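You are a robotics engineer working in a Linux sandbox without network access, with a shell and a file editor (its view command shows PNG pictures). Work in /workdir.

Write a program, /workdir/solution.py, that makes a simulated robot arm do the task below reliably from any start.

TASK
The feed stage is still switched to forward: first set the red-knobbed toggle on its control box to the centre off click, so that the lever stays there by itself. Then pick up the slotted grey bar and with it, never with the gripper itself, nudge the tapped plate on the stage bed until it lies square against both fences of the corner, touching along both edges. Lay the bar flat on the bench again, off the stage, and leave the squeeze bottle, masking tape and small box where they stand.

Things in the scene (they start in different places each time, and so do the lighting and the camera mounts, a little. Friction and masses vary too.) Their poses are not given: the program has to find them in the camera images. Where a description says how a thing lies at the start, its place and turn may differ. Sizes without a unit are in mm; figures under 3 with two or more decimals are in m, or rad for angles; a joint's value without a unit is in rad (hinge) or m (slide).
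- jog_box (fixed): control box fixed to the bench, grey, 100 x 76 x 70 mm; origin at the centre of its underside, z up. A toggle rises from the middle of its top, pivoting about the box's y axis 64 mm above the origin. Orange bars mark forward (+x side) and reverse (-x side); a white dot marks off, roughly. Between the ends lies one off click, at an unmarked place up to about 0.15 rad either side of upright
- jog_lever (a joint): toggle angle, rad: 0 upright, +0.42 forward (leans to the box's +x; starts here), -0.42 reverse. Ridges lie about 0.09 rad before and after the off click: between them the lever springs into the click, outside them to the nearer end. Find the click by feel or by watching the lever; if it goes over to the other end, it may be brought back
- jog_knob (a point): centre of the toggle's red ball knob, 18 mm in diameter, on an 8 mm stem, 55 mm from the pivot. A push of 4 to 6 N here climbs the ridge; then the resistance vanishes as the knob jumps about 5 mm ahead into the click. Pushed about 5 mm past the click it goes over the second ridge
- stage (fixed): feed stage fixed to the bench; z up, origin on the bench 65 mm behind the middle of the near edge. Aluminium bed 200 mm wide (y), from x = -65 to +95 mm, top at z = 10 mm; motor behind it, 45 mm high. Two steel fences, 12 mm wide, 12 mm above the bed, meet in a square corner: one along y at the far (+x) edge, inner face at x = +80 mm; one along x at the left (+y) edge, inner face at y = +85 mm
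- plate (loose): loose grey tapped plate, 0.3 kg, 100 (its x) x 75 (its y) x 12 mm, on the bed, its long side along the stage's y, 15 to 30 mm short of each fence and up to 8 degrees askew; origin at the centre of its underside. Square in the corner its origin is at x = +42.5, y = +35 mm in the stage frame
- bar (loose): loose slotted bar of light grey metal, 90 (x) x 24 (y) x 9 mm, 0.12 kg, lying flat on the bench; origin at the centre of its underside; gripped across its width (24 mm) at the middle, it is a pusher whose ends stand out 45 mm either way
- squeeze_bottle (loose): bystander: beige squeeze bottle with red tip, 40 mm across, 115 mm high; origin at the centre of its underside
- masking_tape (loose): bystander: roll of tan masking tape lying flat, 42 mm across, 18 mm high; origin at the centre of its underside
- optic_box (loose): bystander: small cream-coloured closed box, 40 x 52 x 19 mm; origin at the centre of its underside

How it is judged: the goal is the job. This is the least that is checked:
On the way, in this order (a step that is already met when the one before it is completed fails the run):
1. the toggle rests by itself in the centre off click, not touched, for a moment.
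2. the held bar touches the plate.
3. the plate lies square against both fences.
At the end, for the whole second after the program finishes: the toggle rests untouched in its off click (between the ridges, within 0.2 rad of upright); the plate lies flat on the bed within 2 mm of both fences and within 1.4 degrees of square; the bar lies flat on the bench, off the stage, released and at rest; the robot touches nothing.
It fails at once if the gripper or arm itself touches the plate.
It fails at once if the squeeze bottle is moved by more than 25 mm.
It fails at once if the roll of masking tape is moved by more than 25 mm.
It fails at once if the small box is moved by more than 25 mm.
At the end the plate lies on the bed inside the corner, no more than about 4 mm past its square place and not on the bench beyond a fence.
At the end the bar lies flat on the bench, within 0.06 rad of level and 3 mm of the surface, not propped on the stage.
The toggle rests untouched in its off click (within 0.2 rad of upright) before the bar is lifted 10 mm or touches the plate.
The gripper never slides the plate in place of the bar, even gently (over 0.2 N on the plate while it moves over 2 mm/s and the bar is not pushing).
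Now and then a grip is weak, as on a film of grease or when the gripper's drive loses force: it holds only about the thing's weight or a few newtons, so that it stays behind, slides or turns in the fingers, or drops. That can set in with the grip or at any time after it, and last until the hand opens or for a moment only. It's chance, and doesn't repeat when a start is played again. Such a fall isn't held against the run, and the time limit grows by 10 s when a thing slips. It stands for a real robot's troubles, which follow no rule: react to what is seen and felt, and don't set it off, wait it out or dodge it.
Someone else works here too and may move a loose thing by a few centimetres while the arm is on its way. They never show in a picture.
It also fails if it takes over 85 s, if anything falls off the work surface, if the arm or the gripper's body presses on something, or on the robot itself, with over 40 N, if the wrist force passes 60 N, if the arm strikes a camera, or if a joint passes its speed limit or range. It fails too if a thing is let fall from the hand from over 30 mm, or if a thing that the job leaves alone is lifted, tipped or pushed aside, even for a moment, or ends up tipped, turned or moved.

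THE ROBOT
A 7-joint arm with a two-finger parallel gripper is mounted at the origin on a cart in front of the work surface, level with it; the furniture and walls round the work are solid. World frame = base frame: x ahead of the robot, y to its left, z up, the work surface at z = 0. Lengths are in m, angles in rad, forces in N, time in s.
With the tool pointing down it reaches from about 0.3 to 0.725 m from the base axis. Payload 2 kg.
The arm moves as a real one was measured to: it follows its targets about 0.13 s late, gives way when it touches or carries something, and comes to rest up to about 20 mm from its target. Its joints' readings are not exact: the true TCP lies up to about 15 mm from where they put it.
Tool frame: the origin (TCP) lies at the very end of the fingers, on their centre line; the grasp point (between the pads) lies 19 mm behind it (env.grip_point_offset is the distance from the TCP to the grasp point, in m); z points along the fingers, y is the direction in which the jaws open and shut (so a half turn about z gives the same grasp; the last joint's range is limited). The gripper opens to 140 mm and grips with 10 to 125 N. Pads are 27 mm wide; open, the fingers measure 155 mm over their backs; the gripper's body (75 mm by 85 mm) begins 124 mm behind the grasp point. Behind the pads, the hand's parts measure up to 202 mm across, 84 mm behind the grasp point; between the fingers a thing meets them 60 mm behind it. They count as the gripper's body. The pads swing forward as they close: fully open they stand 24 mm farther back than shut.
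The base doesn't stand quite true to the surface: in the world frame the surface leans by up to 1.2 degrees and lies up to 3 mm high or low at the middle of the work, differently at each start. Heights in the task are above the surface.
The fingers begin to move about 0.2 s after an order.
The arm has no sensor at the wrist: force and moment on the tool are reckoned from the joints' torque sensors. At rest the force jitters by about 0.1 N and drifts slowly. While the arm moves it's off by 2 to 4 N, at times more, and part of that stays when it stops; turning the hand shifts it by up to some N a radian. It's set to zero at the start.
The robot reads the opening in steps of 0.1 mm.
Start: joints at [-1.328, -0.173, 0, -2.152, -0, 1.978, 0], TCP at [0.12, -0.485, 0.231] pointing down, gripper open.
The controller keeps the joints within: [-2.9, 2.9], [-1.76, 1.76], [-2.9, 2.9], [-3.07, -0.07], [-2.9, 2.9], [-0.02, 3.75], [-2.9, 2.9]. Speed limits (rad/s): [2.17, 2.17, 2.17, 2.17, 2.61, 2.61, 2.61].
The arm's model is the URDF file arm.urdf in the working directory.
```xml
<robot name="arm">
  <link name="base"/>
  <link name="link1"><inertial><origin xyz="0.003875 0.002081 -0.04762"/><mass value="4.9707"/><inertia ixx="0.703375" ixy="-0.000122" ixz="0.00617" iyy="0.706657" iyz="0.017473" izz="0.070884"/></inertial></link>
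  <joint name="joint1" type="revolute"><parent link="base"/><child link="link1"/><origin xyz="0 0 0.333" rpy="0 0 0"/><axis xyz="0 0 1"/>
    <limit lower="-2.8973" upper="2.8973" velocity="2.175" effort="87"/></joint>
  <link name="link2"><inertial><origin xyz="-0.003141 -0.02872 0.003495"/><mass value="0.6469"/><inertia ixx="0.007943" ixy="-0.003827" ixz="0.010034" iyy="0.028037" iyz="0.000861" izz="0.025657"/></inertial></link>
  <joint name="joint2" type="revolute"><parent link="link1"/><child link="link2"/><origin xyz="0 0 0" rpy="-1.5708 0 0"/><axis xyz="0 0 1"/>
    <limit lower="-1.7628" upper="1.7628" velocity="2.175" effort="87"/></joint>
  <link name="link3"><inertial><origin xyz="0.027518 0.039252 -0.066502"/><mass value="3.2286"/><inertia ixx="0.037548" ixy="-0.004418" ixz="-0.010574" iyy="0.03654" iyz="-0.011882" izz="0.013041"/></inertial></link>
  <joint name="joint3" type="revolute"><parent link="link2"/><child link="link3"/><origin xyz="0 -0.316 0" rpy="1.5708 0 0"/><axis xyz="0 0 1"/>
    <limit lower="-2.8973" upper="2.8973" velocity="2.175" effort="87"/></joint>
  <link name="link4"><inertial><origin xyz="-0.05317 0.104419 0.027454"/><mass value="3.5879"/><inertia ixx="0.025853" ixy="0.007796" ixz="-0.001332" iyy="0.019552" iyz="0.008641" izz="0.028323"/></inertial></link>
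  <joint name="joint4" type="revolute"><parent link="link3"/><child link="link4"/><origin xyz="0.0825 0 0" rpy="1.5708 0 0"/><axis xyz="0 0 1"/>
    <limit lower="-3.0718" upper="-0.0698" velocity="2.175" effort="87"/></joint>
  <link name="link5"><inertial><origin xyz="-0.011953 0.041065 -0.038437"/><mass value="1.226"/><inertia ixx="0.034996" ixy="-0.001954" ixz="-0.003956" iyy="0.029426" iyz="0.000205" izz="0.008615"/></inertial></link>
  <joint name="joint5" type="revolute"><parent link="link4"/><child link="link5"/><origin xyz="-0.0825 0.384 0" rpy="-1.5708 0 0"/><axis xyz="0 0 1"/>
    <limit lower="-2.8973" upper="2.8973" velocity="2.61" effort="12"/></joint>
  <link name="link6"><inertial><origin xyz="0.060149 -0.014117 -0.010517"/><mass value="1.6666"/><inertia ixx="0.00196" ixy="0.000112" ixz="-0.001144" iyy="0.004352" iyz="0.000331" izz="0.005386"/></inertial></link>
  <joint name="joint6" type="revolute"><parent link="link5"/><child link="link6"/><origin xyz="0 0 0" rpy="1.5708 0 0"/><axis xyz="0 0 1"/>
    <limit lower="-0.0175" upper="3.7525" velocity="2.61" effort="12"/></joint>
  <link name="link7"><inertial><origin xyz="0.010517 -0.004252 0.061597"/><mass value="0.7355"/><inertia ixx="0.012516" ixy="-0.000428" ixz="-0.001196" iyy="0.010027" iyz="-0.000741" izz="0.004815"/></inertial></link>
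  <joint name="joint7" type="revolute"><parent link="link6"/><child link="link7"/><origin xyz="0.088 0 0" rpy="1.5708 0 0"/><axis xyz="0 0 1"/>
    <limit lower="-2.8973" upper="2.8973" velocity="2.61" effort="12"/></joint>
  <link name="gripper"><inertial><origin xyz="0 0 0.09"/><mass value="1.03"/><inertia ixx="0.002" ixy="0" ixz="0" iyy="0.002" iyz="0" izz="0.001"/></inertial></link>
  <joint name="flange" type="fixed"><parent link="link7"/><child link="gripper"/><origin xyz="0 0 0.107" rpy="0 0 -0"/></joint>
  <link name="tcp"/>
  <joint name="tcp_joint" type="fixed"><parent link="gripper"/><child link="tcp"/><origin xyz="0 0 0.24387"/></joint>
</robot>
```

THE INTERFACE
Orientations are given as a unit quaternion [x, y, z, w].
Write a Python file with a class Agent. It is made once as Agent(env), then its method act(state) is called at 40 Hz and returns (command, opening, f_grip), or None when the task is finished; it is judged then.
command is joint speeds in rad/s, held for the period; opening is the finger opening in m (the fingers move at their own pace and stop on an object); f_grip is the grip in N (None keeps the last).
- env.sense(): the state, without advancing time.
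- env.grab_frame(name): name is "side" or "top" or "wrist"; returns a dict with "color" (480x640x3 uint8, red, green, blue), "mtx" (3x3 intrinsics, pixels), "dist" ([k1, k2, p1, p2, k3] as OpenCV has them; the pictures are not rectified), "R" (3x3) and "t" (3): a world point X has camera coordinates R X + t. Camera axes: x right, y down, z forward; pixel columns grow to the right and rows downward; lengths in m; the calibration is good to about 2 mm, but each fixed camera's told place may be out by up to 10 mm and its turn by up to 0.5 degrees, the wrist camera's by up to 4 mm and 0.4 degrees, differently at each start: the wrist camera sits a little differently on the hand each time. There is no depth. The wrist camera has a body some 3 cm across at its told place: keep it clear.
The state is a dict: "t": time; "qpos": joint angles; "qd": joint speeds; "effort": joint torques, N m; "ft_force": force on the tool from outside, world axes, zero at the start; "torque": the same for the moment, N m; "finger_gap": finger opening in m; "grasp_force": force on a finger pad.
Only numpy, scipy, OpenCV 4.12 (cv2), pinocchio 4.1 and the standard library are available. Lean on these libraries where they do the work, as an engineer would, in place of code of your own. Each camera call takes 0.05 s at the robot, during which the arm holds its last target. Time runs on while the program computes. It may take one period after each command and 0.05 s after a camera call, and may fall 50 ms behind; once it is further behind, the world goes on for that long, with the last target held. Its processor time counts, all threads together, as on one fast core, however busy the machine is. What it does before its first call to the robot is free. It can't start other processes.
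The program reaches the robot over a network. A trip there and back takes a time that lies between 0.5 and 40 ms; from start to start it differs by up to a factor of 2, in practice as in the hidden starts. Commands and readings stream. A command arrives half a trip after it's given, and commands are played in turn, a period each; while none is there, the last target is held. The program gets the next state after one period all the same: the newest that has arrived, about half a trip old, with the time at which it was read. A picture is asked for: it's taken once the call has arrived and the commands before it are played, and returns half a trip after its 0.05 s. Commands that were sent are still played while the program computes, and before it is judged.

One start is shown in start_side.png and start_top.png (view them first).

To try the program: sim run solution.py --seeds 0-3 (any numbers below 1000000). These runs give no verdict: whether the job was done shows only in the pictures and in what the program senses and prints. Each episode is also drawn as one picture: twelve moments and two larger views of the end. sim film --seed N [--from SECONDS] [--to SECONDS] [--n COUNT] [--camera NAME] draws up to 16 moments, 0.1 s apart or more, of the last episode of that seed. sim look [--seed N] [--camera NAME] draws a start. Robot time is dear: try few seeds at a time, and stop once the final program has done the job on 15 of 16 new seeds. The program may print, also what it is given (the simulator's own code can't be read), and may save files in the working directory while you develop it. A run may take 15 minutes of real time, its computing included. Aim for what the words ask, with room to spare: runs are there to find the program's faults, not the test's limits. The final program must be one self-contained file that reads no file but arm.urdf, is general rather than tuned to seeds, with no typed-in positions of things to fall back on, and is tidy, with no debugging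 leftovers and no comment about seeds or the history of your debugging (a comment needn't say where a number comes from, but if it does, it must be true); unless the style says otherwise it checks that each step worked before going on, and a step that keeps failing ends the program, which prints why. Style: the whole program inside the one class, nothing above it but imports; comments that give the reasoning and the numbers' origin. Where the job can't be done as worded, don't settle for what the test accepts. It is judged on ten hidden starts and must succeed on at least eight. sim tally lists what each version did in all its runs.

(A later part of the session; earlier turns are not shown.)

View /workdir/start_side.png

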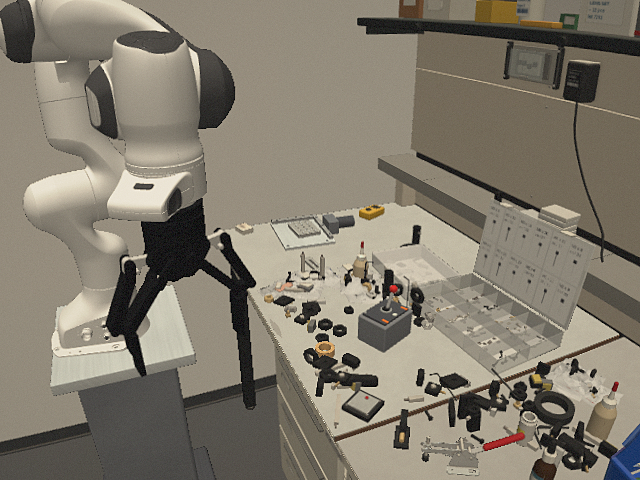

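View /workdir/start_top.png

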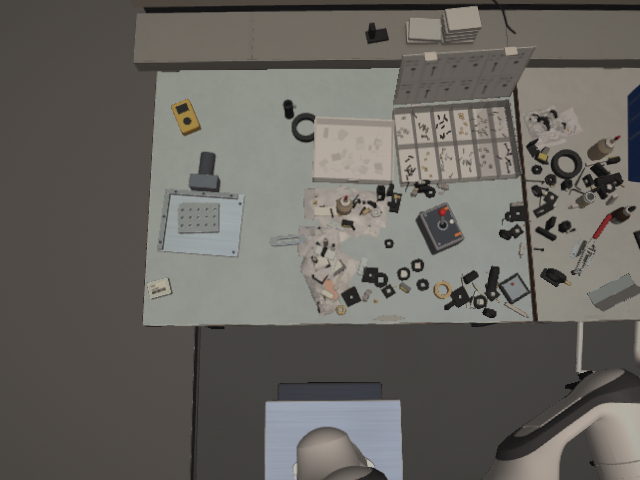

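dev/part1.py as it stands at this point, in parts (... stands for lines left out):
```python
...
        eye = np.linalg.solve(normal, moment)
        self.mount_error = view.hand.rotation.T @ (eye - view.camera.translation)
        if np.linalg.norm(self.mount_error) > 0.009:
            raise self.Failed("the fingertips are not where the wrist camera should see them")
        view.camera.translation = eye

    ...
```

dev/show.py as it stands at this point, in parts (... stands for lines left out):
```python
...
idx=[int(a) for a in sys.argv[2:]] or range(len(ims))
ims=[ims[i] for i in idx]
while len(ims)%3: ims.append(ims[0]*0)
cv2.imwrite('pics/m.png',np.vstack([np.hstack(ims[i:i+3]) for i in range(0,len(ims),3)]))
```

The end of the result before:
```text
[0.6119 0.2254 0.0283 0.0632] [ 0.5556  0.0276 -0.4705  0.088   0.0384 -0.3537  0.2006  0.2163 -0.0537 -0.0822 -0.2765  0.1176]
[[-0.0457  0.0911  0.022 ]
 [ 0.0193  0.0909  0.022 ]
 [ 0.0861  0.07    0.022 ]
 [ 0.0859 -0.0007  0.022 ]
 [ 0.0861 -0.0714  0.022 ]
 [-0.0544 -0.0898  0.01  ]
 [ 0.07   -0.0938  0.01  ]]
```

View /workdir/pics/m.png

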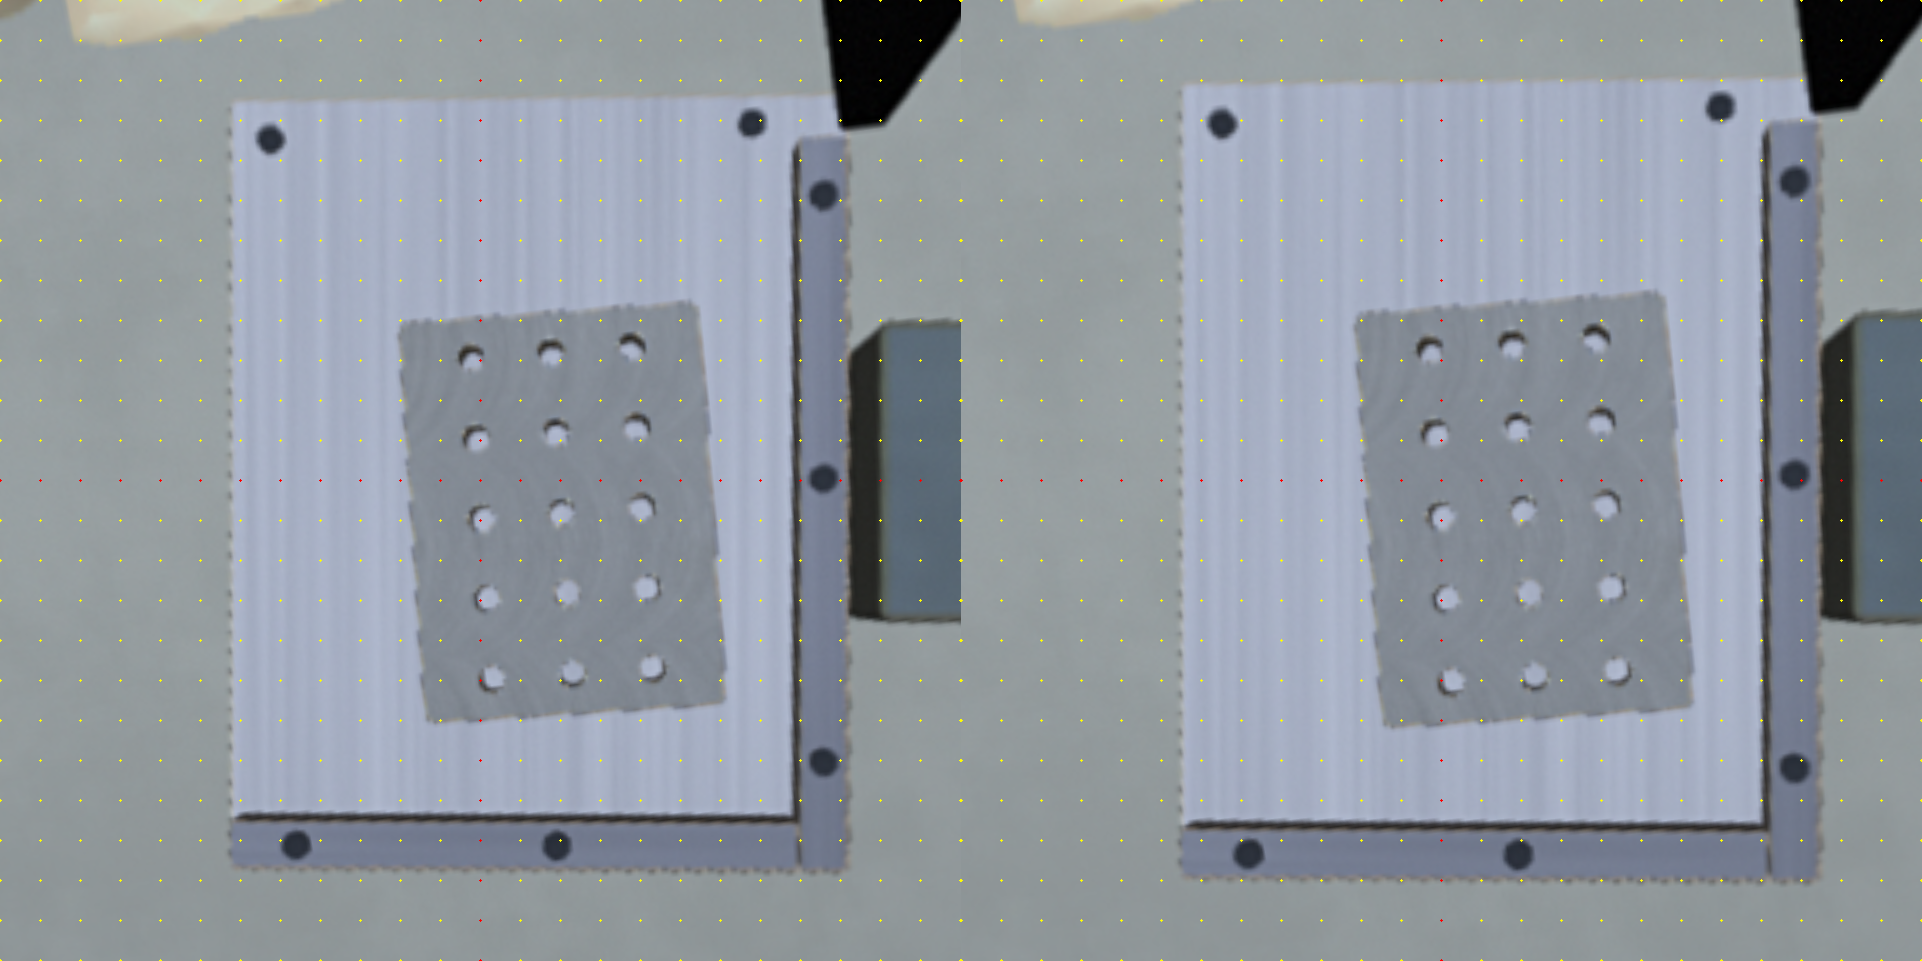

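```bash
cd /workdir; cat > solution.py <<'E'
from collections import deque
from itertools import permutations
from types import SimpleNamespace

import cv2
import numpy as np
import pinocchio as pin
from scipy.optimize import least_squares


class Agent:
    """Sets the toggle to off, squares the plate with the bar and lays the bar down again.

    The top camera only says roughly where to look. All that needs millimetres is measured with
    the wrist camera just before it is used, so the error of the joint readings, which hand and
    camera share, cancels.

    The job is a generator that yields once per control period and steers `self.ref`, the wanted
    hand pose (x, y, z, heading, pitch). The hand frame has its origin at the TCP, z up along the
    fingers and x, "ahead", towards the wrist camera, which sees only that side of the fingers.
    """

    class Failed(Exception):
        """A step keeps failing; the program ends."""

    class Slipped(Exception):
        """The bar has left the fingers or moved between them."""

    DT = 0.025
    TIME_LIMIT = 85.0
    COMMAND_LIMIT = 0.9 * np.array([2.17] * 4 + [2.61] * 3)
    CRUISE = np.array([1.1, 1.1, 1.1, 1.1, 1.3, 1.3, 1.9])  # rad/s; leaves room for corrections
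    TOOL_IN_HAND = np.diag([-1.0, 1.0, -1.0])

    # The arm as a spring-damper at the flange plus one at each joint. These values reproduce its
    # logged motion; the dry friction (N m) is what a regression left over on the joints that moved.
    FLANGE_K, JOINT_K = np.diag([400.0] * 3 + [15.0] * 3), np.diag([40.0, 30, 50, 25, 35, 25, 10])
    FLANGE_D, JOINT_D = np.diag([37.0] * 3 + [2.0] * 3), np.diag([4.0, 6, 5, 5, 3, 2, 1])
    FRICTION = np.array([0.7, 1.45, 0.0, 0.86, 0.0, 0.52, 0.38])

    # Sizes from the task description.
    PIVOT_Z, LEVER, KNOB_R = 0.064, 0.055, 0.009
    BED_Z, TOP_Z = 0.010, 0.022  # plate and fences both end 12 mm above the bed
    FENCES = np.array([0.080, 0.085])
    PLATE_HALF = np.array([0.0375, 0.050])  # along the stage's x and y
    BAR_HALF, BAR_R, BAR_Z = 0.045, 0.012, 0.009
    PAD_HALF = 0.0135

    # Details measured in rectified wrist pictures.
    BOX_MARKS = np.array([[0.034, -0.024, 0.072], [-0.034, -0.024, 0.072]])
    HOLES = np.array([[x, y, 0.0] for x in (-0.02, 0, 0.02) for y in (-0.04, -0.02, 0, 0.02, 0.04)])
    SCREWS = [(0.086, -0.07, TOP_Z), (0.086, 0, TOP_Z), (0.086, 0.07, TOP_Z), (-0.045, 0.091, TOP_Z),
              (0.02, 0.091, TOP_Z), (-0.055, -0.09, BED_Z), (0.07, -0.093, BED_Z)]

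    OPEN = 0.14
    STRADDLE = 0.038  # 7 mm beside the bar on either side
    PUSH_PITCH = 0.2  # nose down: the pads ride about level with the plate's top, the tail above the small box
    CARRY_Z = 0.05  # clears fences, tape and small box, and a fall from here is short
    HIGH_Z = 0.14  # clears the 115 mm bottle
    SEATED = 0.001  # half the gap that the task allows

    def __init__(self, env):
        cv2.setNumThreads(1)
        self.env = env
        self.model = pin.buildModelFromUrdf("arm.urdf")
        self.data = self.model.createData()
        self.tcp, self.flange = self.model.getFrameId("tcp"), self.model.getFrameId("gripper")
        self.opening, self.grip = self.OPEN, 20.0
        self.mount, self.mount_error = None, np.zeros(3)
        self.held = None  # the bar's pose in the hand frame while it is carried
        self.state = None
        self.build_outlines()
        self.job = self.do_job()

    def act(self, state):
        first = self.state is None
        self.state, self.q = state, np.array(state["qpos"])
        if first:
            self.target, self.integral = self.q.copy(), np.zeros(7)
            self.plan = deque([self.q.copy()] * 3, maxlen=3)
            hand = self.hand()
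            self.ref = self.hand_ref(hand.translation, self.yaw_of(hand))
        try:
            next(self.job)
        except StopIteration:
            return None
        except self.Failed as why:
            print(f"Stopped at {state['t']:.1f} s: {why}.")
            return None
        return self.track(), self.opening, self.grip

    # ------------------------------------------------------------------ the job

    def do_job(self):
        top, first = self.grab("top"), self.grab("wrist")
        toggle = self.find_toggle(top, 0.0)
        if toggle is None:
            raise self.Failed("the top camera shows no control box")
        rough_plate = self.find_plate_from_top(top)
        _, red_tips = self.colour_spots(top, "red", 0.107, 10, 200)  # the middle of the bottle's tip

        level = yield from self.switch_off(toggle, first)

        guess = self.pose(*rough_plate.translation[:2], level, self.yaw_of(rough_plate))
        view = yield from self.survey(guess.translation)
        self.stage, self.plate = guess * self.pose(-0.02, -0.0125, 0, 0), guess  # mid-range start gaps
        self.measure_stage(view, first=True)
        # The top camera's error shows at the plate and is much the same next to it, where the bottle matters.
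        self.tall = (red_tips + self.plate.translation - rough_plate.translation)[:, :2]
        bar = yield from self.seek_bar(view)
        home = None

        for _ in range(6):
            bar = yield from self.inspect_bar(bar)
            if home is None:
                home = self.resting_place(bar)
            # A bar that fell on the stage may lie tilted, so it is first laid flat and gripped anew.
            ready = self.stage_clearance(bar) > 0.002
            try:
                yield from self.pick_up(bar)
                if ready:
                    yield from self.square_plate()
            except self.Slipped as why:
                print(f"{self.state['t']:.1f} s: {why}.")
            bar = yield from self.put_down(home)
            if self.gaps().max() < 2 * self.SEATED:
                view = yield from self.survey(self.plate.translation)
                self.measure_stage(view)
                bar = yield from self.seek_bar(view)
                if self.gaps().max() < 2 * self.SEATED and self.stage_clearance(bar) > 0.002:
                    print(f"Done at {self.state['t']:.1f} s; plate within {self.gaps().max() * 1000:.1f} mm of the fences.")
                    return
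        raise self.Failed("the bar could not be held long enough to finish")

    # ------------------------------------------------------------------ toggle

    def switch_off(self, toggle, first_view):
        """Leaves the lever in its click and returns the bench height as the wrist camera sees it."""
        yield from self.move(self.by_box(toggle.box, 0.07, 0.16))
        view = yield from self.look()
        self.calibrate_mount(first_view, view)
        self.opening = 0.0
        toggle = self.watch_toggle(view, toggle)
        yield from self.wait(0.4)  # the fingers are all but shut before they come down

        passed = 0.0
        for _ in range(5):
            side = np.sign(toggle.angle)
            behind = side * (self.knob_at(0.42)[0] + self.KNOB_R + self.PAD_HALF + 0.005)
            # The fingertips reach 9 mm below the knob's centre at its lowest.
            start, above = self.by_box(toggle.box, behind, 0.105), self.by_box(toggle.box, behind, 0.145)
            if np.linalg.norm(start[:3] - self.ref[:3]) > 0.01:
                yield from self.move(np.r_[self.ref[:2], max(self.ref[2], above[2]), self.ref[3:]], above, start, speed=0.15)
            if side > 0:
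                toggle = self.watch_toggle((yield from self.look()), toggle)
                start = self.by_box(toggle.box, behind, 0.105)
            yield from self.move(start)
            yield from self.settle()
            reached = yield from self.flick(toggle.box, side, passed)
            yield from self.move(start, speed=0.08)
            if side < 0:  # from here the fingers hide the lever
                yield from self.move(above, self.by_box(toggle.box, 0.07, 0.145), speed=0.15)
            yield from self.wait(0.3)
            toggle = self.watch_toggle((yield from self.look()), toggle)
            if abs(toggle.angle) < 0.28:  # it rests only within 0.15 of upright or at 0.42
                yield from self.move(self.shifted([0, 0, 0.05]))
                return toggle.box.translation[2]
            passed = reached if np.sign(toggle.angle) == side else 0.0
        raise self.Failed("the lever does not stay in its off click")

    def by_box(self, box, x, z):
        return self.hand_ref(self.apply(box, [x, 0, z]), self.yaw_of(box) + np.pi)

    def watch_toggle(self, view, before):
        toggle = self.find_toggle(view, before.box.translation[2])
        if toggle is None:
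            raise self.Failed("the wrist camera does not find the toggle")
        return toggle

    def flick(self, box, side, passed):
        """Pushes the knob with the shut fingers until the ridge gives; returns how far they went.

        The ridge stalls the soft arm, which winds up and would then spring some 11 mm, right
        onto the second ridge. So at the first sign of the snap the wound-up torque is dropped
        and the hand is sent to just past the crest. A snap short of `passed` was a false one.
        """
        ahead = -side * box.rotation[:, 0]
        origin, relaxed = self.ref.copy(), self.integral.copy()
        idle = yield from self.mean_force()
        peak, peak_at, travel = 0.0, 0.0, 0.0
        while travel < 0.04:  # beyond the crest of the farthest possible ridge
            self.ref = self.shifted(ahead * 0.010 * self.DT)
            yield
            travel = (self.hand().translation - origin[:3]) @ ahead
            speed = ahead @ self.jacobian(self.q, self.tcp)[:3] @ self.state["qd"]
            load = (idle - self.force()) @ ahead
            lag = (self.ref - origin)[:3] @ ahead - travel
            if load > 15:
                raise self.Failed("something other than the lever blocks the fingers")
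            if load > peak and lag > 0.0012 and speed < 0.012 and travel > max(passed, 0.008):
                peak, peak_at = load, travel
            if peak > 3.0 and (speed > 0.022 or load < peak - 2.5):  # the ridge takes 4 to 6 N
                self.ref, self.integral = origin + np.r_[ahead * (peak_at + 0.0045), 0, 0], relaxed
                self.plan.extend([self.solve_ik(self.ref, self.plan[-1])] * 3)
                yield from self.wait(0.4)
                return peak_at + 0.002
        return 0.0

    # ------------------------------------------------------------------ bar

    def survey(self, plate, offset=(0.0, 0.0)):
        """A look from 0.25 m that takes in the stage and the bench back to the arm's inner reach."""
        spot = np.r_[0.52 + offset[0], plate[1] - 0.02 + offset[1], 0.25]
        lifted = np.r_[self.ref[:2], max(self.ref[2], self.HIGH_Z + 0.02), self.ref[3:]]
        if self.ref[2] < self.HIGH_Z - 0.03:
            yield from self.move(lifted)
            lifted = self.ref
        self.opening = self.OPEN
        yield from self.move(lifted, self.hand_ref(spot, np.pi))
        return (yield from self.look())

    def seek_bar(self, view):
        """The bar shows mostly by its dark flanks, so a view that misses it is followed by slanting ones."""
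        for offset in [(0.0, -0.12), (0.1, 0.1), (0.12, -0.12), None]:
            middle = view.camera.translation + [0.05, 0, 0]
            bar = self.find_bar(view, middle, (0.23, 0.33))
            if bar is not None:
                return bar
            if offset is not None:
                view = yield from self.survey(self.plate.translation, offset)
        raise self.Failed("the bar is nowhere to be seen")

    def grasp_ref(self, bar, height):
        """Hand over the bar's middle; of its two headings, the one nearer the first push."""
        azimuth = np.arctan2(bar.translation[1], bar.translation[0])
        turns = (self.yaw_of(bar) - azimuth + np.array([0, np.pi])) % (2 * np.pi)
        turn = max(turn for turn in turns if 0.4 < turn < 2 * np.pi - 0.4)
        return np.r_[bar.translation + [0, 0, height], azimuth + turn, 0.0]

    def inspect_bar(self, bar):
        """A close look from above the bottle's height: the bar may have been moved, or have fallen."""
        for _ in range(2):
            spot = self.grasp_ref(bar, self.HIGH_Z - 0.01)
            spot[:3] -= 0.015 * self.unit(spot[3])
            if self.ref[2] < spot[2] - 0.02:
                yield from self.move(np.r_[self.ref[:2], spot[2], self.ref[3:]])
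            self.opening = self.OPEN
            yield from self.move(spot)
            while self.state["finger_gap"] < 0.1:
                yield
            view = yield from self.look()
            found = self.find_bar(view, bar.translation, (0.11, 0.11))
            if found is not None:
                if self.stage_clearance(found) < 0.002:
                    self.measure_stage(view, required=False)
                return found
            bar = yield from self.seek_bar((yield from self.survey(self.plate.translation)))
        raise self.Failed("the bar is not where the survey shows it")

    def pick_up(self, bar):
        self.opening, self.grip = self.STRADDLE, 20.0
        yield from self.move(self.grasp_ref(bar, self.HIGH_Z - 0.01))
        while self.state["finger_gap"] > 0.07:  # wide open, the fingers might brush the bottle
            yield
        yield from self.move(self.grasp_ref(bar, 0.035), speed=0.25)
        closer = self.find_bar((yield from self.look()), bar.translation, (0.06, 0.06))
        bar = bar if closer is None else closer

        along, floor_free = self.finger_place(bar)
        spot = self.grasp_ref(bar * self.pose(along, 0, 0, 0), 0.0)
        spot[3] += np.pi * np.round((self.ref[3] - spot[3]) / np.pi)
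        yield from self.move(spot + [0, 0, 0.03, 0, 0], spot + [0, 0, 0.016, 0, 0], speed=0.1)
        if floor_free:
            floor = yield from self.touch_down(0.03)
            yield from self.move(np.r_[spot[:2], floor + 0.002, spot[3:]])
            floor += 0.0018  # about how far the pads stand behind the TCP at this opening
        else:
            floor = spot[2]
            yield from self.move(spot + [0, 0, 0.003, 0, 0], speed=0.03)
        yield from self.settle()

        self.opening, self.grip = 0.0, 70.0
        yield from self.wait(0.55)
        self.held = self.pose(0, 0, floor - self.hand().translation[2], 0)
        self.check_hold()
        yield from self.move(self.shifted([0, 0, 0.035]), speed=0.12)
        self.measure_hold((yield from self.look()), 0.008)

    def finger_place(self, bar):
        """Where along the bar the fingers miss the plate, and whether they may feel for the floor there."""
        pads = np.array([[x, y, 0] for x in (-self.PAD_HALF, 0, self.PAD_HALF) for y in (-0.027, -0.019, 0.019, 0.027)])
        for along in (0.0, 0.01, -0.01, 0.02, -0.02, 0.03, -0.03):
            local = self.apply(self.plate.inverse() * bar, pads + [along, 0, 0])
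            if (np.abs(local[:, :2]) - self.PLATE_HALF).max(axis=1).min() > 0.004:
                return along, True
        if (self.stage.inverse() * bar).translation[2] > self.TOP_Z - 0.002:
            return 0.0, False
        raise self.Failed("the bar lies where the fingers would touch the plate")

    def touch_down(self, reach):
        """Goes down until the hand both feels a push and falls behind; returns the TCP's height there."""
        relaxed = self.integral.copy()
        idle = yield from self.mean_force()
        for _ in range(round(reach / 0.025 / self.DT)):
            self.ref = self.shifted([0, 0, -0.025 * self.DT])
            yield
            height = self.hand().translation[2]
            if self.force()[2] - idle[2] > 3.5 and height - self.ref[2] > 0.003:
                break
        self.ref[2], self.integral = height, relaxed
        self.plan.extend([self.solve_ik(self.ref, self.plan[-1])] * 3)
        return height

    def check_hold(self):
        if self.held is not None and abs(self.state["finger_gap"] - 2 * self.BAR_R) > 0.004:
            self.held = None
            raise self.Slipped("the bar is not between the fingers")

    def measure_hold(self, view, tolerance):
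        """Finds the bar's nose in the picture; it must be where it was, or the pads could reach the plate."""
        nose = self.bar_edges[self.bar_edges[:, 0] > 0.022]
        expected = view.hand * self.held
        _, pose = self.search(view, expected, nose, (0.012, 0.002), [0.0], 0.0006)[0]
        pose, = self.fit(view, [nose], lambda p: [pose * self.pose(p[0], p[1], 0, 0)], [0.003, 0.002], (3, 2))
        slide = (expected.inverse() * pose).translation[0]
        if self.support(view, pose, nose).mean() < 0.3 or abs(slide) > tolerance:
            raise self.Slipped("the bar has moved in the fingers")
        self.held = self.held * self.pose(slide, 0, 0, 0)

    def stage_clearance(self, bar):
        """Distance from the bar to the bed and the motor behind it."""
        axis = np.outer(np.linspace(-1, 1, 9), [self.BAR_HALF - self.BAR_R, 0, 0])
        local = self.apply(self.stage.inverse() * bar, axis)[:, :2]
        beyond = np.maximum(np.abs(local - [0.07, 0]) - [0.135, 0.1], 0)
        return np.linalg.norm(beyond, axis=1).min() - self.BAR_R

    def resting_place(self, bar):
        """Where the bar lay is known to be free; the place is only eased away from the stage."""
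        away = (bar.translation - self.stage.translation) * [1, 1, 0]
        while self.stage_clearance(bar) < 0.015:
            bar = pin.SE3(bar.rotation, bar.translation + 0.003 * away / np.linalg.norm(away))
        return pin.SE3(bar.rotation, self.on_floor(bar.translation))

    def put_down(self, home):
        """Lays the bar at `home` if it is still held; opens and returns where to expect it."""
        try:
            if self.held is not None:
                spot = self.grasp_ref(home, 0.02)
                other = spot[3] + np.pi * np.sign(self.ref[3] - spot[3])
                if abs(other - self.ref[3]) < abs(spot[3] - self.ref[3]) and np.isclose(self.hand_ref(spot[:3], other)[3], other):
                    spot[3] = other
                yield from self.carry(spot)
                yield from self.touch_down(0.035)
        except self.Slipped as why:
            print(f"{self.state['t']:.1f} s: {why}.")
        hand, self.held = self.hand(), None
        self.opening = self.STRADDLE
        yield from self.wait(0.45)
        yield from self.move(self.shifted([0, 0, 0.03]), speed=0.15)
        return self.pose(*self.on_floor(hand.translation), self.yaw_of(hand))

    def carry(self, goal):
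        """Travels low, round the plate rather than over it, and high only when the bottle is close."""
        route = [self.ref[:3], goal[:3]]
        line = np.linspace(*route, 20)
        if (np.abs(self.apply(self.plate.inverse(), line)[:, :2]) - self.PLATE_HALF).max(axis=1).min() < 0.03:
            corners = self.apply(self.plate, (self.PLATE_HALF + 0.045) * [[-1, -1], [-1, 1]] @ np.eye(2, 3))
            route.insert(1, min(corners, key=lambda c: sum(np.linalg.norm(c - end) for end in route)))
        route = np.array(route)
        line = np.vstack([np.linspace(a, b, 20) for a, b in zip(route, route[1:])])
        # The turning bar sweeps 46 mm, the bottle is 20 mm in radius.
        crowded = self.bottle_distance(line) < 0.08
        route[:, 2] = self.stage.translation[2] + (self.HIGH_Z if crowded else self.CARRY_Z)
        done = np.r_[0, np.cumsum(np.linalg.norm(np.diff(route, axis=0), axis=1) + 1e-6)]
        turns = self.ref[3:] + np.outer(done / done[-1], goal[3:] - self.ref[3:])
        yield from self.move(*np.c_[route, turns], goal, speed=0.22)

    def bottle_distance(self, points):
        return np.linalg.norm(points[:, None, :2] - self.tall, axis=2).min(initial=np.inf)

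    # ------------------------------------------------------------------ plate

    def gaps(self):
        """Gaps at both ends of the plate's edge: one row for the far fence, one for the left fence."""
        corners = (self.PLATE_HALF * [[1, -1], [1, 1], [-1, 1]]) @ np.eye(2, 3)
        gap = self.FENCES - self.apply(self.stage.inverse() * self.plate, corners)[:, :2]
        return np.array([gap[:2, 0], gap[1:, 1]])

    def square_plate(self):
        """The long edge goes to the far fence first; the plate then slides along it into the corner."""
        for _ in range(6):
            open_sides = np.flatnonzero(self.gaps().max(axis=1) > self.SEATED)
            if not len(open_sides):
                return
            yield from self.push(open_sides[0])
        raise self.Failed("the plate does not seat in the corner")

    def push_ref(self, axis, slant, standoff, lift):
        """Hand pose that holds the bar's nose `standoff` short of the edge that faces away from the fence."""
        ahead, left = np.eye(3)[axis], np.cross([0, 0, 1], np.eye(3)[axis])
        skew = self.yaw_of(self.stage.inverse() * self.plate)
        if self.gaps()[1 - axis].max() < 0.003 and abs(skew) < 0.015:
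            offset = -0.008 * np.eye(3)[1 - axis]  # turns the leading corner into the fence it slides along
        else:
            offset = np.clip(0.2 * skew, -0.02, 0.02) * left  # behind the lagging corner, to take out the skew
        nose = self.apply(self.stage.inverse() * self.plate, offset - (self.PLATE_HALF[axis] + self.BAR_R + standoff) * ahead)
        nose[2] = self.BED_Z + 0.0025 + self.BAR_R * np.sin(self.PUSH_PITCH) + lift  # its tip 2.5 mm over the bed
        nose = self.apply(self.stage, nose)
        heading = self.yaw_of(self.stage) + axis * np.pi / 2 + slant
        ref = self.hand_ref(nose - self.BAR_HALF * self.unit(heading), heading, self.PUSH_PITCH, upper=axis == 0)
        ref[:3] = nose - self.pose(*ref).rotation @ self.apply(self.held, [self.BAR_HALF - self.BAR_R, 0, 0])
        return ref

    def push_slant(self, axis):
        """Turns the bar about its nose, if need be, so that its tail and the fingers miss the bottle."""
        rim = np.array([[-self.BAR_HALF + self.BAR_R, 0, 0], [-0.015, 0, 0], [-0.005, 0.02, 0], [-0.005, -0.02, 0]])
        room = {slant: self.bottle_distance(self.apply(self.pose(*self.push_ref(axis, slant, 0.01, 0)), rim))
                for slant in (0.0, -0.2, 0.2, -0.35, 0.35, -0.5)}
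        return max(room, key=lambda slant: min(room[slant], 0.05))

    def observe(self):
        view = yield from self.look()
        self.check_hold()
        self.measure_stage(view)
        self.measure_hold(view, 0.003)

    def push(self, axis):
        slant = self.push_slant(axis)
        yield from self.carry(self.push_ref(axis, slant, 0.01, 0.025))
        for _ in range(3):  # the plate, too, may have been moved
            yield from self.observe()
            slant = self.push_slant(axis)
            above = self.push_ref(axis, slant, 0.008, 0.025)
            if np.linalg.norm(above[:2] - self.ref[:2]) < 0.01:
                break
            yield from self.move(above, speed=0.1)
        yield from self.move(above, self.push_ref(axis, slant, 0.006, 0.0), speed=0.08)

        ahead = self.stage.rotation[:, axis]
        sliding = self.gaps()[1 - axis].max() < 0.003
        # Drifting towards the other fence lets the nose's friction keep the plate against it.
        direction = ahead + 0.2 * sliding * self.stage.rotation[:, 1 - axis]
        slack = 0.006
        try:
            for _ in range(4):
                # A stroke stays under the 31 mm by which the nose leads the pads, should the grip give way.
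                needed = slack + self.gaps()[axis].max() + 0.004
                blocked = yield from self.stroke(direction, min(needed, 0.022), needed <= 0.022)
                yield from self.observe()
                if blocked or self.gaps()[axis].max() < self.SEATED / 2:
                    break
                slack = 0.0
        finally:
            pass
        yield from self.move(self.shifted(-0.006 * ahead), self.shifted([0, 0, 0.03] - 0.008 * ahead), speed=0.1)
        yield from self.observe()

    def stroke(self, direction, length, last):
        """Pushes at 25 mm/s; true if the fence stopped it. The plate alone slides at a newton or two."""
        relaxed = self.integral.copy()
        idle = yield from self.mean_force()
        steps = round(length / 0.025 / self.DT)
        for step in range(steps + (12 if last else 0)):
            if step < steps:
                self.ref = self.shifted(direction * 0.025 * self.DT)
            yield
            self.check_hold()
            lag = (self.ref[:3] - self.hand().translation) @ direction
            if (idle - self.force()) @ direction > 7.0 and lag > 0.002:
                break
        else:
            if not last:
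                return False
        self.ref, self.integral = self.shifted(-lag * direction), relaxed
        self.plan.extend([self.solve_ik(self.ref, self.plan[-1])] * 3)
        return True

    # ------------------------------------------------------------------ arm

    def hand(self, q=None):
        pin.framesForwardKinematics(self.model, self.data, self.q if q is None else q)
        tool = self.data.oMf[self.tcp]
        return pin.SE3(tool.rotation @ self.TOOL_IN_HAND, tool.translation)

    @staticmethod
    def hand_ref(point, heading, pitch=0.0, upper=False):
        """The last joint can't bring the heading within 0.4 rad of straight away from the base."""
        azimuth = np.arctan2(point[1], point[0])
        turn = (heading - azimuth) % (2 * np.pi)
        if upper and turn < np.pi:
            turn += 2 * np.pi
        return np.r_[point, azimuth + np.clip(turn, 0.4, 2 * np.pi - 0.4), pitch]

    def shifted(self, offset):
        return self.ref + np.r_[offset, 0.0, 0.0]

    def jacobian(self, q, frame):
        return pin.computeFrameJacobian(self.model, self.data, q, frame, pin.LOCAL_WORLD_ALIGNED)

    def solve_ik(self, ref, q):
        """Newton steps from a nearby posture; keeping joint 3 at zero settles the spare freedom."""
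        goal = self.pose(*ref)
        for _ in range(3):
            now = self.hand(q)
            error = np.r_[goal.translation - now.translation, pin.log3(goal.rotation @ now.rotation.T), -q[2]]
            jac = np.vstack([self.jacobian(q, self.tcp), np.eye(7)[2]])
            q = q + np.linalg.solve(jac.T @ jac + 1e-4 * np.eye(7), jac.T @ error)
        return np.clip(q, self.model.lowerPositionLimit + 0.06, self.model.upperPositionLimit - 0.06)

    def track(self):
        """Joint speeds that make the soft, sticky arm follow `self.ref` to a millimetre or two.

        The target is set off by the spring deflection that damping, inertia and friction need,
        and a PI loop does the rest. Higher gains rang at long network delays in a model of the arm.
        """
        self.plan.append(self.solve_ik(self.ref, self.plan[-1]))
        older, old, new = self.plan
        speed = (new - old) / self.DT
        accel = np.clip((new - 2 * old + older) / self.DT**2, -10, 10)
        error = older - self.q  # command and reading together take about two periods
        jac = self.jacobian(new, self.flange)
        stiffness = jac.T @ self.FLANGE_K @ jac + self.JOINT_K
        damping = jac.T @ self.FLANGE_D @ jac + self.JOINT_D
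        self.integral = np.clip(self.integral + 4.0 * self.DT * stiffness @ error, -9, 9)
        torque = (damping @ speed + pin.crba(self.model, self.data, new) @ accel
                  + 0.6 * self.FRICTION * np.tanh(speed / 0.01) + self.integral)
        wanted = np.clip(new + error + np.linalg.solve(stiffness, torque),
                         self.model.lowerPositionLimit + 0.02, self.model.upperPositionLimit - 0.02)
        command = np.clip((wanted - self.target) / self.DT, -self.COMMAND_LIMIT, self.COMMAND_LIMIT)
        self.target = self.target + command * self.DT
        return command

    def path(self, stops, speed):
        """Straight lines through the stops, timed by hand and joint speeds, with the corners rounded."""
        refs, times, q = [self.ref], [0.0], self.plan[-1]
        for stop in stops:
            length = np.linalg.norm(stop[:3] - refs[-1][:3])
            seconds = max(length / speed, np.sqrt(length / 1.5), 1e-3)  # short hops go slower
            for ref in np.linspace(refs[-1], stop, 11)[1:]:
                before, q = q, self.solve_ik(ref, q)
                refs.append(ref)
                times.append(times[-1] + max(seconds / 10, (np.abs(q - before) / self.CRUISE).max()))
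        size = int(np.clip(times[-1] / self.DT, 6, 18))
        window = np.hanning(size + 2)[1:-1]
        clock = np.arange(2 - size, times[-1] / self.DT + size) * self.DT
        return np.column_stack([np.convolve(np.interp(clock, times, column), window / window.sum(), "valid")
                                for column in np.transpose(refs)])

    def move(self, *stops, speed=0.4):
        for ref in self.path(stops, speed):
            step, self.ref = ref - self.ref, ref
            yield
            try:
                self.check_hold()
            except self.Slipped:
                for share in np.linspace(0.8, 0, 5):
                    self.ref = self.ref + share * step
                    yield
                raise

    def wait(self, seconds):
        for _ in range(round(seconds / self.DT)):
            yield

    def settle(self):
        for tick in range(30):
            yield
            off = np.linalg.norm(self.hand().translation - self.ref[:3])
            if tick >= 3 and np.abs(self.state["qd"]).max() < 0.015 and off < 0.002:
                return

    def force(self):
        return np.array(self.state["ft_force"])

    def mean_force(self):
        """The force reading carries an offset from every move, so each contact gets its own zero."""
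        readings = []
        for _ in range(4):
            yield
            readings.append(self.force())
        return np.mean(readings, axis=0)

    # ------------------------------------------------------------------ geometry

    @staticmethod
    def pose(x, y, z, yaw, pitch=0.0, roll=0.0):
        return pin.SE3(pin.rpy.rpyToMatrix(roll, pitch, yaw), np.array([x, y, z], float))

    @staticmethod
    def apply(pose, points):
        return np.asarray(points, float) @ pose.rotation.T + pose.translation

    @staticmethod
    def yaw_of(pose):
        return np.arctan2(pose.rotation[1, 0], pose.rotation[0, 0])

    @staticmethod
    def unit(angle):
        return np.array([np.cos(angle), np.sin(angle), 0.0])

    def on_floor(self, point):
        """The point on plate, bed or bench under `point`; the stage tells how the bench leans."""
        x, y, _ = self.apply(self.stage.inverse(), point)
        z = self.BED_Z if -0.065 < x < 0.095 and abs(y) < 0.1 else 0.0
        if (np.abs(self.apply(self.plate.inverse(), point)[:2]) < self.PLATE_HALF).all():
            z = self.TOP_Z
        return self.apply(self.stage, [x, y, z])

    @staticmethod
    def outline(centre, half, radius, spacing, hollow=False, painted=False):
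        """Rows (x, y, z, nx, ny, painted) round a rounded rectangle, the normals leaving the material."""
        angles = np.linspace(0, np.pi / 2, 9) + np.arange(4)[:, None] * np.pi / 2
        normals = np.stack([np.cos(angles), np.sin(angles)], axis=2)
        points = (np.array(half) - radius) * np.array([[[1, 1]], [[-1, 1]], [[-1, -1]], [[1, -1]]]) + radius * normals
        ring = np.concatenate([points, normals], axis=2).reshape(-1, 4)
        ring = np.vstack([ring, ring[:1]])
        along = np.r_[0, np.cumsum(np.linalg.norm(np.diff(ring[:, :2], axis=0), axis=1) + 1e-9)]
        places = np.linspace(0, along[-1], round(along[-1] / spacing), endpoint=False)
        x, y, nx, ny = (np.interp(places, along, column) for column in ring.T)
        sign, ones = -1 if hollow else 1, np.ones_like(x)
        return np.c_[x + centre[0], y + centre[1], ones * centre[2], sign * nx, sign * ny, ones * painted]

    def build_outlines(self):
        """Upper edges of the parts. Slot, holes, screws and fence lengths are as measured in pictures."""
        self.bar_edges = np.vstack([
            self.outline((0, 0, self.BAR_Z), (self.BAR_HALF, self.BAR_R), self.BAR_R, 0.002),
            self.outline((0, 0, self.BAR_Z), (0.0275, 0.004), 0.004, 0.002, hollow=True)])
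        # The plate's pose is taken at bench level, like the stage's, with its long side along y.
        self.plate_edges = np.vstack(
            [self.outline((0, 0, self.TOP_Z), self.PLATE_HALF, 0.002, 0.003)]
            + [self.outline((x, y, self.TOP_Z), (0.003, 0.003), 0.003, 0.0016, hollow=True) for x, y, _ in self.HOLES])
        self.stage_edges = np.vstack(
            [self.outline((0.086, 0.006, self.TOP_Z), (0.006, 0.091), 0.001, 0.004),
             self.outline((0.009, 0.091, self.TOP_Z), (0.071, 0.006), 0.001, 0.004)]
            + [self.outline(screw, (0.0035, 0.0035), 0.0035, 0.0012, hollow=True, painted=True) for screw in self.SCREWS])
        bed = self.outline((0.015, 0, self.BED_Z), (0.08, 0.1), 0.002, 0.004)
        self.stage_edges = np.vstack([self.stage_edges, bed[(bed[:, 3] < -0.9) | (bed[:, 4] < -0.9)]])

    # ------------------------------------------------------------------ cameras

    def grab(self, name):
        shot = self.env.grab_frame(name)
        matrix = np.array(shot["mtx"])
        image = cv2.undistort(shot["color"], matrix, np.array(shot["dist"]))
        camera, hand = pin.SE3(np.array(shot["R"]), np.ravel(shot["t"])).inverse(), None
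        if name == "wrist":
            if self.mount is None:
                self.mount = self.hand().inverse() * camera
            hand = camera * self.mount.inverse()
            camera.translation = camera.translation + hand.rotation @ self.mount_error
        return SimpleNamespace(image=image, matrix=matrix, camera=camera, hand=hand, slopes=None)

    def look(self):
        yield from self.settle()
        return self.grab("wrist")

    def project(self, view, points):
        pixels = self.apply(view.camera.inverse(), points) @ view.matrix.T
        return pixels[..., :2] / pixels[..., 2:]

    @staticmethod
    def rays(view, pixels):
        pixels = np.reshape(pixels, (-1, 2))
        return np.c_[pixels, np.ones(len(pixels))] @ np.linalg.inv(view.matrix).T @ view.camera.rotation.T

    @staticmethod
    def plan_view(view, image, plane, half, step):
        """The image resampled on a pose's x-y plane, `half` pixels each way; x along the columns."""
        local = view.camera.inverse() * plane
        to_plane = step * np.array([[1, 0, -half[0]], [0, 1, -half[1]], [0, 0, 1 / step]])
        warp = view.matrix @ np.c_[local.rotation[:, :2], local.translation] @ to_plane
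        return cv2.warpPerspective(image, warp, (2 * half[0] + 1, 2 * half[1] + 1),
                                   flags=cv2.WARP_INVERSE_MAP | cv2.INTER_LINEAR, borderMode=cv2.BORDER_REPLICATE)

    def calibrate_mount(self, other, view):
        """Corrects the wrist camera's told place from the inner front corners of the open fingertips."""
        # The fingers are dark in both pictures, the background seldom is.
        grey = np.max([cv2.cvtColor(v.image, cv2.COLOR_RGB2GRAY) for v in (other, view)], axis=0)
        template = np.full((56, 56), 255, np.uint8)
        template[28:, :28] = 0
        normal, moment = np.zeros((3, 3)), np.zeros(3)
        for side in (1, -1):
            corner = self.apply(view.hand, [0.013, side * self.state["finger_gap"] / 2, 0.024])
            u, v = np.round(self.project(view, corner)).astype(int) - 24
            patch = cv2.resize(grey[v:v + 49, u:u + 49], None, fx=4, fy=4, interpolation=cv2.INTER_CUBIC)
            best = cv2.minMaxLoc(cv2.matchTemplate(patch, template[:, ::side].copy(), cv2.TM_CCOEFF))[3]
            ray = self.rays(view, (np.array(best) + 28) / 4 + [u, v] - 0.5)[0]
            across = np.eye(3) - np.outer(ray, ray) / (ray @ ray)
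            normal, moment = normal + across, moment + across @ corner
        eye = np.linalg.solve(normal, moment)  # where the two sight lines meet
        self.mount_error = view.hand.rotation.T @ (eye - view.camera.translation)
        if np.linalg.norm(self.mount_error) > 0.01:
            raise self.Failed("the fingertips are not where the wrist camera should see them")
        view.camera.translation = eye

    def colour_spots(self, view, colour, z, smallest, largest):
        """Pixels and world points of red or orange spots at height z with an area (mm2) in the range."""
        sample = view.image[::8, ::8].reshape(-1, 3) + 1.0
        sample = sample[sample.sum(axis=1) >= np.median(sample.sum(axis=1))]
        tint = np.median(sample / sample.mean(axis=1, keepdims=True), axis=0)  # of the light: the bench is grey
        hue, sat, val = cv2.split(cv2.cvtColor(cv2.transform(view.image, np.diag(1 / tint)), cv2.COLOR_RGB2HSV))
        if colour == "red":
            mask = ((hue < 5) | (hue > 170)) & (sat > 65) & (val > 45)
        else:
            mask = (hue >= 7) & (hue < 32) & (sat > 85) & (val > 80)  # overexposed, orange turns yellow
        _, _, stats, pixels = cv2.connectedComponentsWithStats(mask.astype(np.uint8))
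        rays, eye = self.rays(view, pixels[1:]), view.camera.translation
        depth = (z - eye[2]) / rays[:, 2]
        area = stats[1:, cv2.CC_STAT_AREA] * (1000 * depth / view.matrix[0, 0]) ** 2
        keep = (area > smallest) & (area < largest) & (depth > 0)
        return pixels[1:][keep], (eye + rays * depth[:, None])[keep]

    def knob_at(self, angle):
        return np.array([self.LEVER * np.sin(angle), 0.0, self.PIVOT_Z + self.LEVER * np.cos(angle)])

    def find_toggle(self, view, level):
        """Box pose and lever angle from two orange bars with the red knob beside them."""
        mark_pixels, marks = self.colour_spots(view, "orange", level + self.BOX_MARKS[0, 2], 20, 240)
        knob_pixels, knobs = self.colour_spots(view, "red", level + self.knob_at(0.3)[2], 130, 500)
        candidates = []
        for i, j in permutations(range(len(marks)), 2):
            span = marks[i] - marks[j]
            misfit = abs(np.linalg.norm(span) - 2 * self.BOX_MARKS[0, 0])
            if misfit > 0.01:
                continue
            yaw = np.arctan2(span[1], span[0])
            middle = (marks[i] + marks[j]) / 2 - self.BOX_MARKS[0, 1] * self.unit(yaw + np.pi / 2)
            guess = [*middle[:2], level, yaw]
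            for k, (x, y, _) in enumerate(self.apply(self.pose(*guess).inverse(), knobs)):
                if abs(x) < 0.035 and abs(y) < 0.01:
                    candidates.append((misfit + abs(y), guess + [x / self.LEVER], [*mark_pixels[[i, j]], knob_pixels[k]]))
        if not candidates:
            return None
        _, guess, seen = min(candidates, key=lambda candidate: candidate[0])

        def residual(p):
            points = self.apply(self.pose(*p[:4]), np.vstack([self.BOX_MARKS, self.knob_at(p[4])]))
            return np.r_[(self.project(view, points) - seen).ravel(), (p[2] - level) / 0.02]

        best = least_squares(residual, guess, method="lm").x
        return SimpleNamespace(box=self.pose(*best[:4]), angle=best[4])

    def find_plate_from_top(self, view):
        """From afar the plate's holes are a grid of faint dark dots; all of the arm's reach is searched."""
        plane, step, pad = self.pose(0.45, 0, self.TOP_Z, 0), 0.002, 25
        grey = self.plan_view(view, cv2.cvtColor(view.image, cv2.COLOR_RGB2GRAY), plane, (150, 300), step)
        level = cv2.GaussianBlur(np.log(grey + np.float32(8)), (0, 0), 0.6)
        ring = cv2.circle(np.zeros((7, 7), np.uint8), (3, 3), 3, 1)
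        dots = np.clip((cv2.erode(level, ring) - level) / 0.06, 0, 1)  # 6 % darker than all round counts in full
        dots = np.pad(cv2.dilate(dots, np.ones((2, 2))), pad)
        best = (0.0,)
        for yaw in np.arange(-np.pi / 2, np.pi / 2, 0.06):
            shifts = np.round(self.apply(self.pose(0, 0, 0, yaw), self.HOLES)[:, :2] / step).astype(int) + pad
            _, count, _, (u, v) = cv2.minMaxLoc(sum(dots[v:v + grey.shape[0], u:u + grey.shape[1]] for u, v in shifts))
            best = max(best, (count, (u - 150.5) * step, (v - 300.5) * step, -self.TOP_Z, yaw))
        if best[0] < 6:
            raise self.Failed("the top camera shows no plate")
        return plane * self.pose(*best[1:])

    def search(self, view, guess, edges, reach, yaws, step, count=1):
        """The best (score, pose) pairs for an outline, within `reach` of `guess` and turned by `yaws`.

        Grey lies on grey here, so only an edge's direction counts, hardly its strength and not its sign.
        """
        edges = edges[edges[:, 2] == edges[:, 2].max()]
        middle = edges[:, :3].mean(axis=0)
        points = edges[:, :3] - middle
        size = int(np.linalg.norm(points, axis=1).max() / step) + 2
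        span = np.round(np.array(reach) / step).astype(int)
        plane = guess * self.pose(*middle, 0)
        image = self.plan_view(view, view.image, plane, (span + size).tolist(), step)
        gx, gy = (cv2.Sobel(image, cv2.CV_32F, *order, scale=1 / 8) for order in ((1, 0), (0, 1)))
        xx, yy, xy = (cv2.GaussianBlur(cv2.transform(product, np.full((1, 3), 1 / 3)), (0, 0), 0.7)
                      for product in (gx * gx, gy * gy, gx * gy))
        field = cv2.merge([xx - yy, 2 * xy]) / (xx + yy + 4.0)[..., None]  # slopes under 2 levels a pixel fade
        best = np.full(2 * span[::-1] + 1, -np.inf, np.float32)
        best_yaw = np.zeros_like(best)
        for yaw in yaws:
            cells = np.round(self.apply(self.pose(0, 0, 0, yaw), points)[:, :2] / step).astype(int) + size
            doubled = 2 * (np.arctan2(edges[:, 4], edges[:, 3]) + yaw)
            template = np.zeros((2 * size + 1, 2 * size + 1, 2), np.float32)
            np.add.at(template, (cells[:, 1], cells[:, 0]), np.c_[np.cos(doubled), np.sin(doubled)])
            score = cv2.matchTemplate(field, template, cv2.TM_CCORR) / len(edges)
            best_yaw[score > best] = yaw
            best = np.maximum(best, score)
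        found = []
        for _ in range(count):
            _, score, _, (u, v) = cv2.minMaxLoc(best)
            shift = self.pose((u - span[0]) * step, (v - span[1]) * step, 0, float(best_yaw[v, u]))
            found.append((score, plane * shift * self.pose(*-middle, 0)))
            cv2.circle(best, (u, v), round(0.008 / step), -1.0, -1)
        return found

    def trace_edges(self, view, pose, edges, reach):
        """For each outline point, the image edge within `reach` pixels across it: (pixel, normal, found)."""
        if view.slopes is None:
            view.slopes = [cv2.Sobel(view.image, cv2.CV_32F, *order, scale=1 / 8) for order in ((1, 0), (0, 1))]
        points, normals = self.apply(pose, edges[:, :3]), edges[:, 3:5] @ pose.rotation[:, :2].T
        pixels = self.project(view, points)
        tangent = self.project(view, points + 1e-4 * np.cross(pose.rotation[:, 2], normals)) - pixels
        tangent /= np.linalg.norm(tangent, axis=1, keepdims=True)
        across = tangent @ [[0, 1], [-1, 0]]
        offsets = np.arange(-reach, reach + 0.1, 0.25)
        probes = (pixels[:, None] + offsets[:, None] * across[:, None]).astype(np.float32)
        gx, gy = (cv2.remap(slope, probes, None, cv2.INTER_CUBIC) for slope in view.slopes)
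        rise, sideways = (gx * axis[:, :1, None] + gy * axis[:, 1:, None] for axis in (across, tangent))
        # Flanks are dark under the ceiling light. Where one faces the camera, only a fall in
        # brightness is the upper edge; the rise just beyond it is the foot.
        sight = view.camera.translation - points
        falls = ((normals * sight).sum(axis=1) > 0.04 * sight[:, 2]) | (edges[:, 5] > 0)
        strength = np.where(falls[:, None], -rise.mean(axis=2), np.sqrt((rise**2).mean(axis=2)))
        aligned = strength > 1.5 * np.sqrt((sideways**2).mean(axis=2))
        peak = (strength * aligned * np.exp(-0.5 * (offsets / reach) ** 2)).argmax(axis=1)
        rows = np.arange(len(edges))
        found = aligned[rows, peak] & (strength[rows, peak] > 2.0) & (peak > 0) & (peak < len(offsets) - 1)
        return pixels + offsets[peak, None] * across, across, found

    def support(self, view, pose, edges):
        """Which outline points have an image edge within a pixel."""
        seen, _, found = self.trace_edges(view, pose, edges, 2)
        return found & (np.linalg.norm(seen - self.project(view, self.apply(pose, edges[:, :3])), axis=1) < 1.1)

    def fit(self, view, outlines, poses_of, spread, reaches):
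        """Poses that lay the outlines on the image's edges; `spread` is the doubt in each parameter."""
        p = np.zeros(len(spread))
        for reach in reaches:
            traces = [self.trace_edges(view, pose, edges, reach) for pose, edges in zip(poses_of(p * spread), outlines)]
            points = [edges[found, :3] for edges, (_, _, found) in zip(outlines, traces)]
            seen, across = (np.vstack([trace[k][trace[2]] for trace in traces]) for k in (0, 1))

            def residual(p):
                world = np.vstack([self.apply(pose, part) for pose, part in zip(poses_of(p * spread), points)])
                return np.r_[((self.project(view, world) - seen) * across).sum(axis=1), p]

            p = least_squares(residual, p, loss="cauchy", f_scale=reach / 4, max_nfev=5).x
        return poses_of(p * spread)

    def measure_stage(self, view, first=False, required=True):
        """Updates `self.stage` and `self.plate`; their size in the picture also gives their height."""
        _, plate = self.search(view, self.plate, self.plate_edges, (0.045, 0.045), np.arange(-7, 8) * 0.035, 0.0012)[0]
        if first:
            guess = plate * self.plate.inverse() * self.stage
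            _, stage = self.search(view, guess, self.stage_edges, (0.04, 0.04), np.arange(-12, 13) * 0.02, 0.0016)[0]
        else:
            _, stage = self.search(view, self.stage, self.stage_edges, (0.012, 0.012), [-0.02, 0, 0.02], 0.0012)[0]
        on_bed = stage.inverse() * plate

        def poses_of(p):
            moved = stage * self.pose(*p[:6])
            return [moved, moved * on_bed * self.pose(p[6], p[7], 0, p[8])]

        outlines = [self.stage_edges, self.plate_edges]
        stage, plate = self.fit(view, outlines, poses_of, [0.01, 0.01, 0.02, 0.05, 0.01, 0.01, 0.01, 0.01, 0.05], (4, 3, 2))
        self.quality = [self.support(view, pose, edges).mean() for pose, edges in zip((stage, plate), outlines)]
        if self.quality[0] > 0.2 and self.quality[1] > 0.35:
            self.stage, self.plate = stage, plate
        elif required:
            raise self.Failed("the wrist camera does not find the stage and the plate")

    def find_bar(self, view, near, reach):
        """The bar's pose, or None. One half is searched for, since litter may hide the other."""
        half = self.bar_edges[self.bar_edges[:, 0] > 0]
        level = pin.SE3(self.stage.rotation, self.on_floor(near))
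        if max(reach) > 0.2:
            level.translation = self.apply(self.stage, self.apply(self.stage.inverse(), near) * [1, 1, 0])
        best_score, best = 0.0, None
        self.scores = []
        for s0, rough in self.search(view, level, half, reach, np.arange(48) * np.pi / 24, 0.0015, count=8):
            rough.translation = self.on_floor(rough.translation)
            for edges in (half, self.bar_edges):
                rough, = self.fit(view, [edges], lambda p: [rough * self.pose(p[0], p[1], 0, p[2])], [0.005, 0.005, 0.1], (4, 2))
                score = (self.support(view, rough, edges) & self.smooth_face(view, rough, edges)).sum() - 0.4 * len(edges)
                self.scores.append((round(s0, 2), round(score), np.round(rough.translation[:2], 3).tolist()))
                if score > best_score:
                    best_score, best = score, rough
                if score < -5:
                    break
        return best if best_score > 8 else None

    def smooth_face(self, view, pose, edges):
        """Which outline points have the bar's one even shade 3 mm inside them."""
        inside = edges[:, :3] - 0.003 * edges[:, 3:5] @ np.eye(2, 3)
        probes = self.project(view, self.apply(pose, inside)).astype(np.float32)
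        shades = cv2.remap(view.image, probes[None], None, cv2.INTER_LINEAR)[0].astype(float)
        typical = np.median(shades, axis=0)
        return np.abs(shades - typical).max(axis=1) < 0.1 * typical.mean()
E
cat > dev/vis.py <<'E'
import sys,pickle,time; sys.path[:0]=['dev','.']
import numpy as np,cv2
from solution import Agent
np.set_printoptions(precision=4,suppress=True,linewidth=170)
def draw(a,v,parts,k=2):
    im=cv2.resize(v.image[...,::-1],None,fx=k,fy=k,interpolation=cv2.INTER_CUBIC)
    for pose,e in parts:
        ok=a.support(v,pose,e); px=a.project(v,a.apply(pose,e[:,:3]))
        for p,o in zip(px,ok):
            if abs(p).max()<2000: cv2.circle(im,tuple(np.round((p+.5)*k-.5).astype(int).tolist()),1,(0,200,0) if o else (0,0,255),-1)
    return im
def sheet(ims,n=3,fn='pics/m.png',s=1):
    ims=list(ims)
    while len(ims)%n: ims.append(ims[0]*0)
    cv2.imwrite(fn,cv2.resize(np.vstack([np.hstack(ims[i:i+n]) for i in range(0,len(ims),n)]),None,fx=s,fy=s,interpolation=cv2.INTER_AREA))
def rel(a): 
    r=a.stage.inverse()*a.plate; import pinocchio as pin
    return np.r_[a.stage.translation,pin.rpy.matrixToRpy(a.stage.rotation)],np.r_[r.translation[:2],a.yaw_of(r)]
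if __name__=='__main__':
    a=Agent(None); fr=pickle.load(open('dev/data/p2_606_230.pkl','rb'))[1]
    for v in fr: v.slopes=None
    g=a.pose(.606,.23,.008,.06); a.stage,a.plate=g*a.pose(-.02,-.0125,0,0),g; ims=[]
    for i in range(5,12):
        v=fr[i]; t=time.time(); a.measure_stage(v,first=i==5,required=False); t1=time.time()-t; print(i,round(t1,3),*rel(a),np.round(a.quality,2))
        t=time.time(); b=a.find_bar(v,v.camera.translation+[.05,0,0],(.23,.33)) if i==5 else a.find_bar(v,np.array([.44,.08,0]),(.11,.11)); print('   ',round(time.time()-t,3),b and (b.translation,a.yaw_of(b)),sorted(a.scores,key=lambda s:-s[1])[:4])
        ims.append(draw(a,v,[(a.stage,a.stage_edges),(a.plate,a.plate_edges)]+([(b,a.bar_edges)] if b else []))[:720])
    sheet([ims[i] for i in (0,1,5,6)],2,s=.78)
E
python dev/vis.py
```

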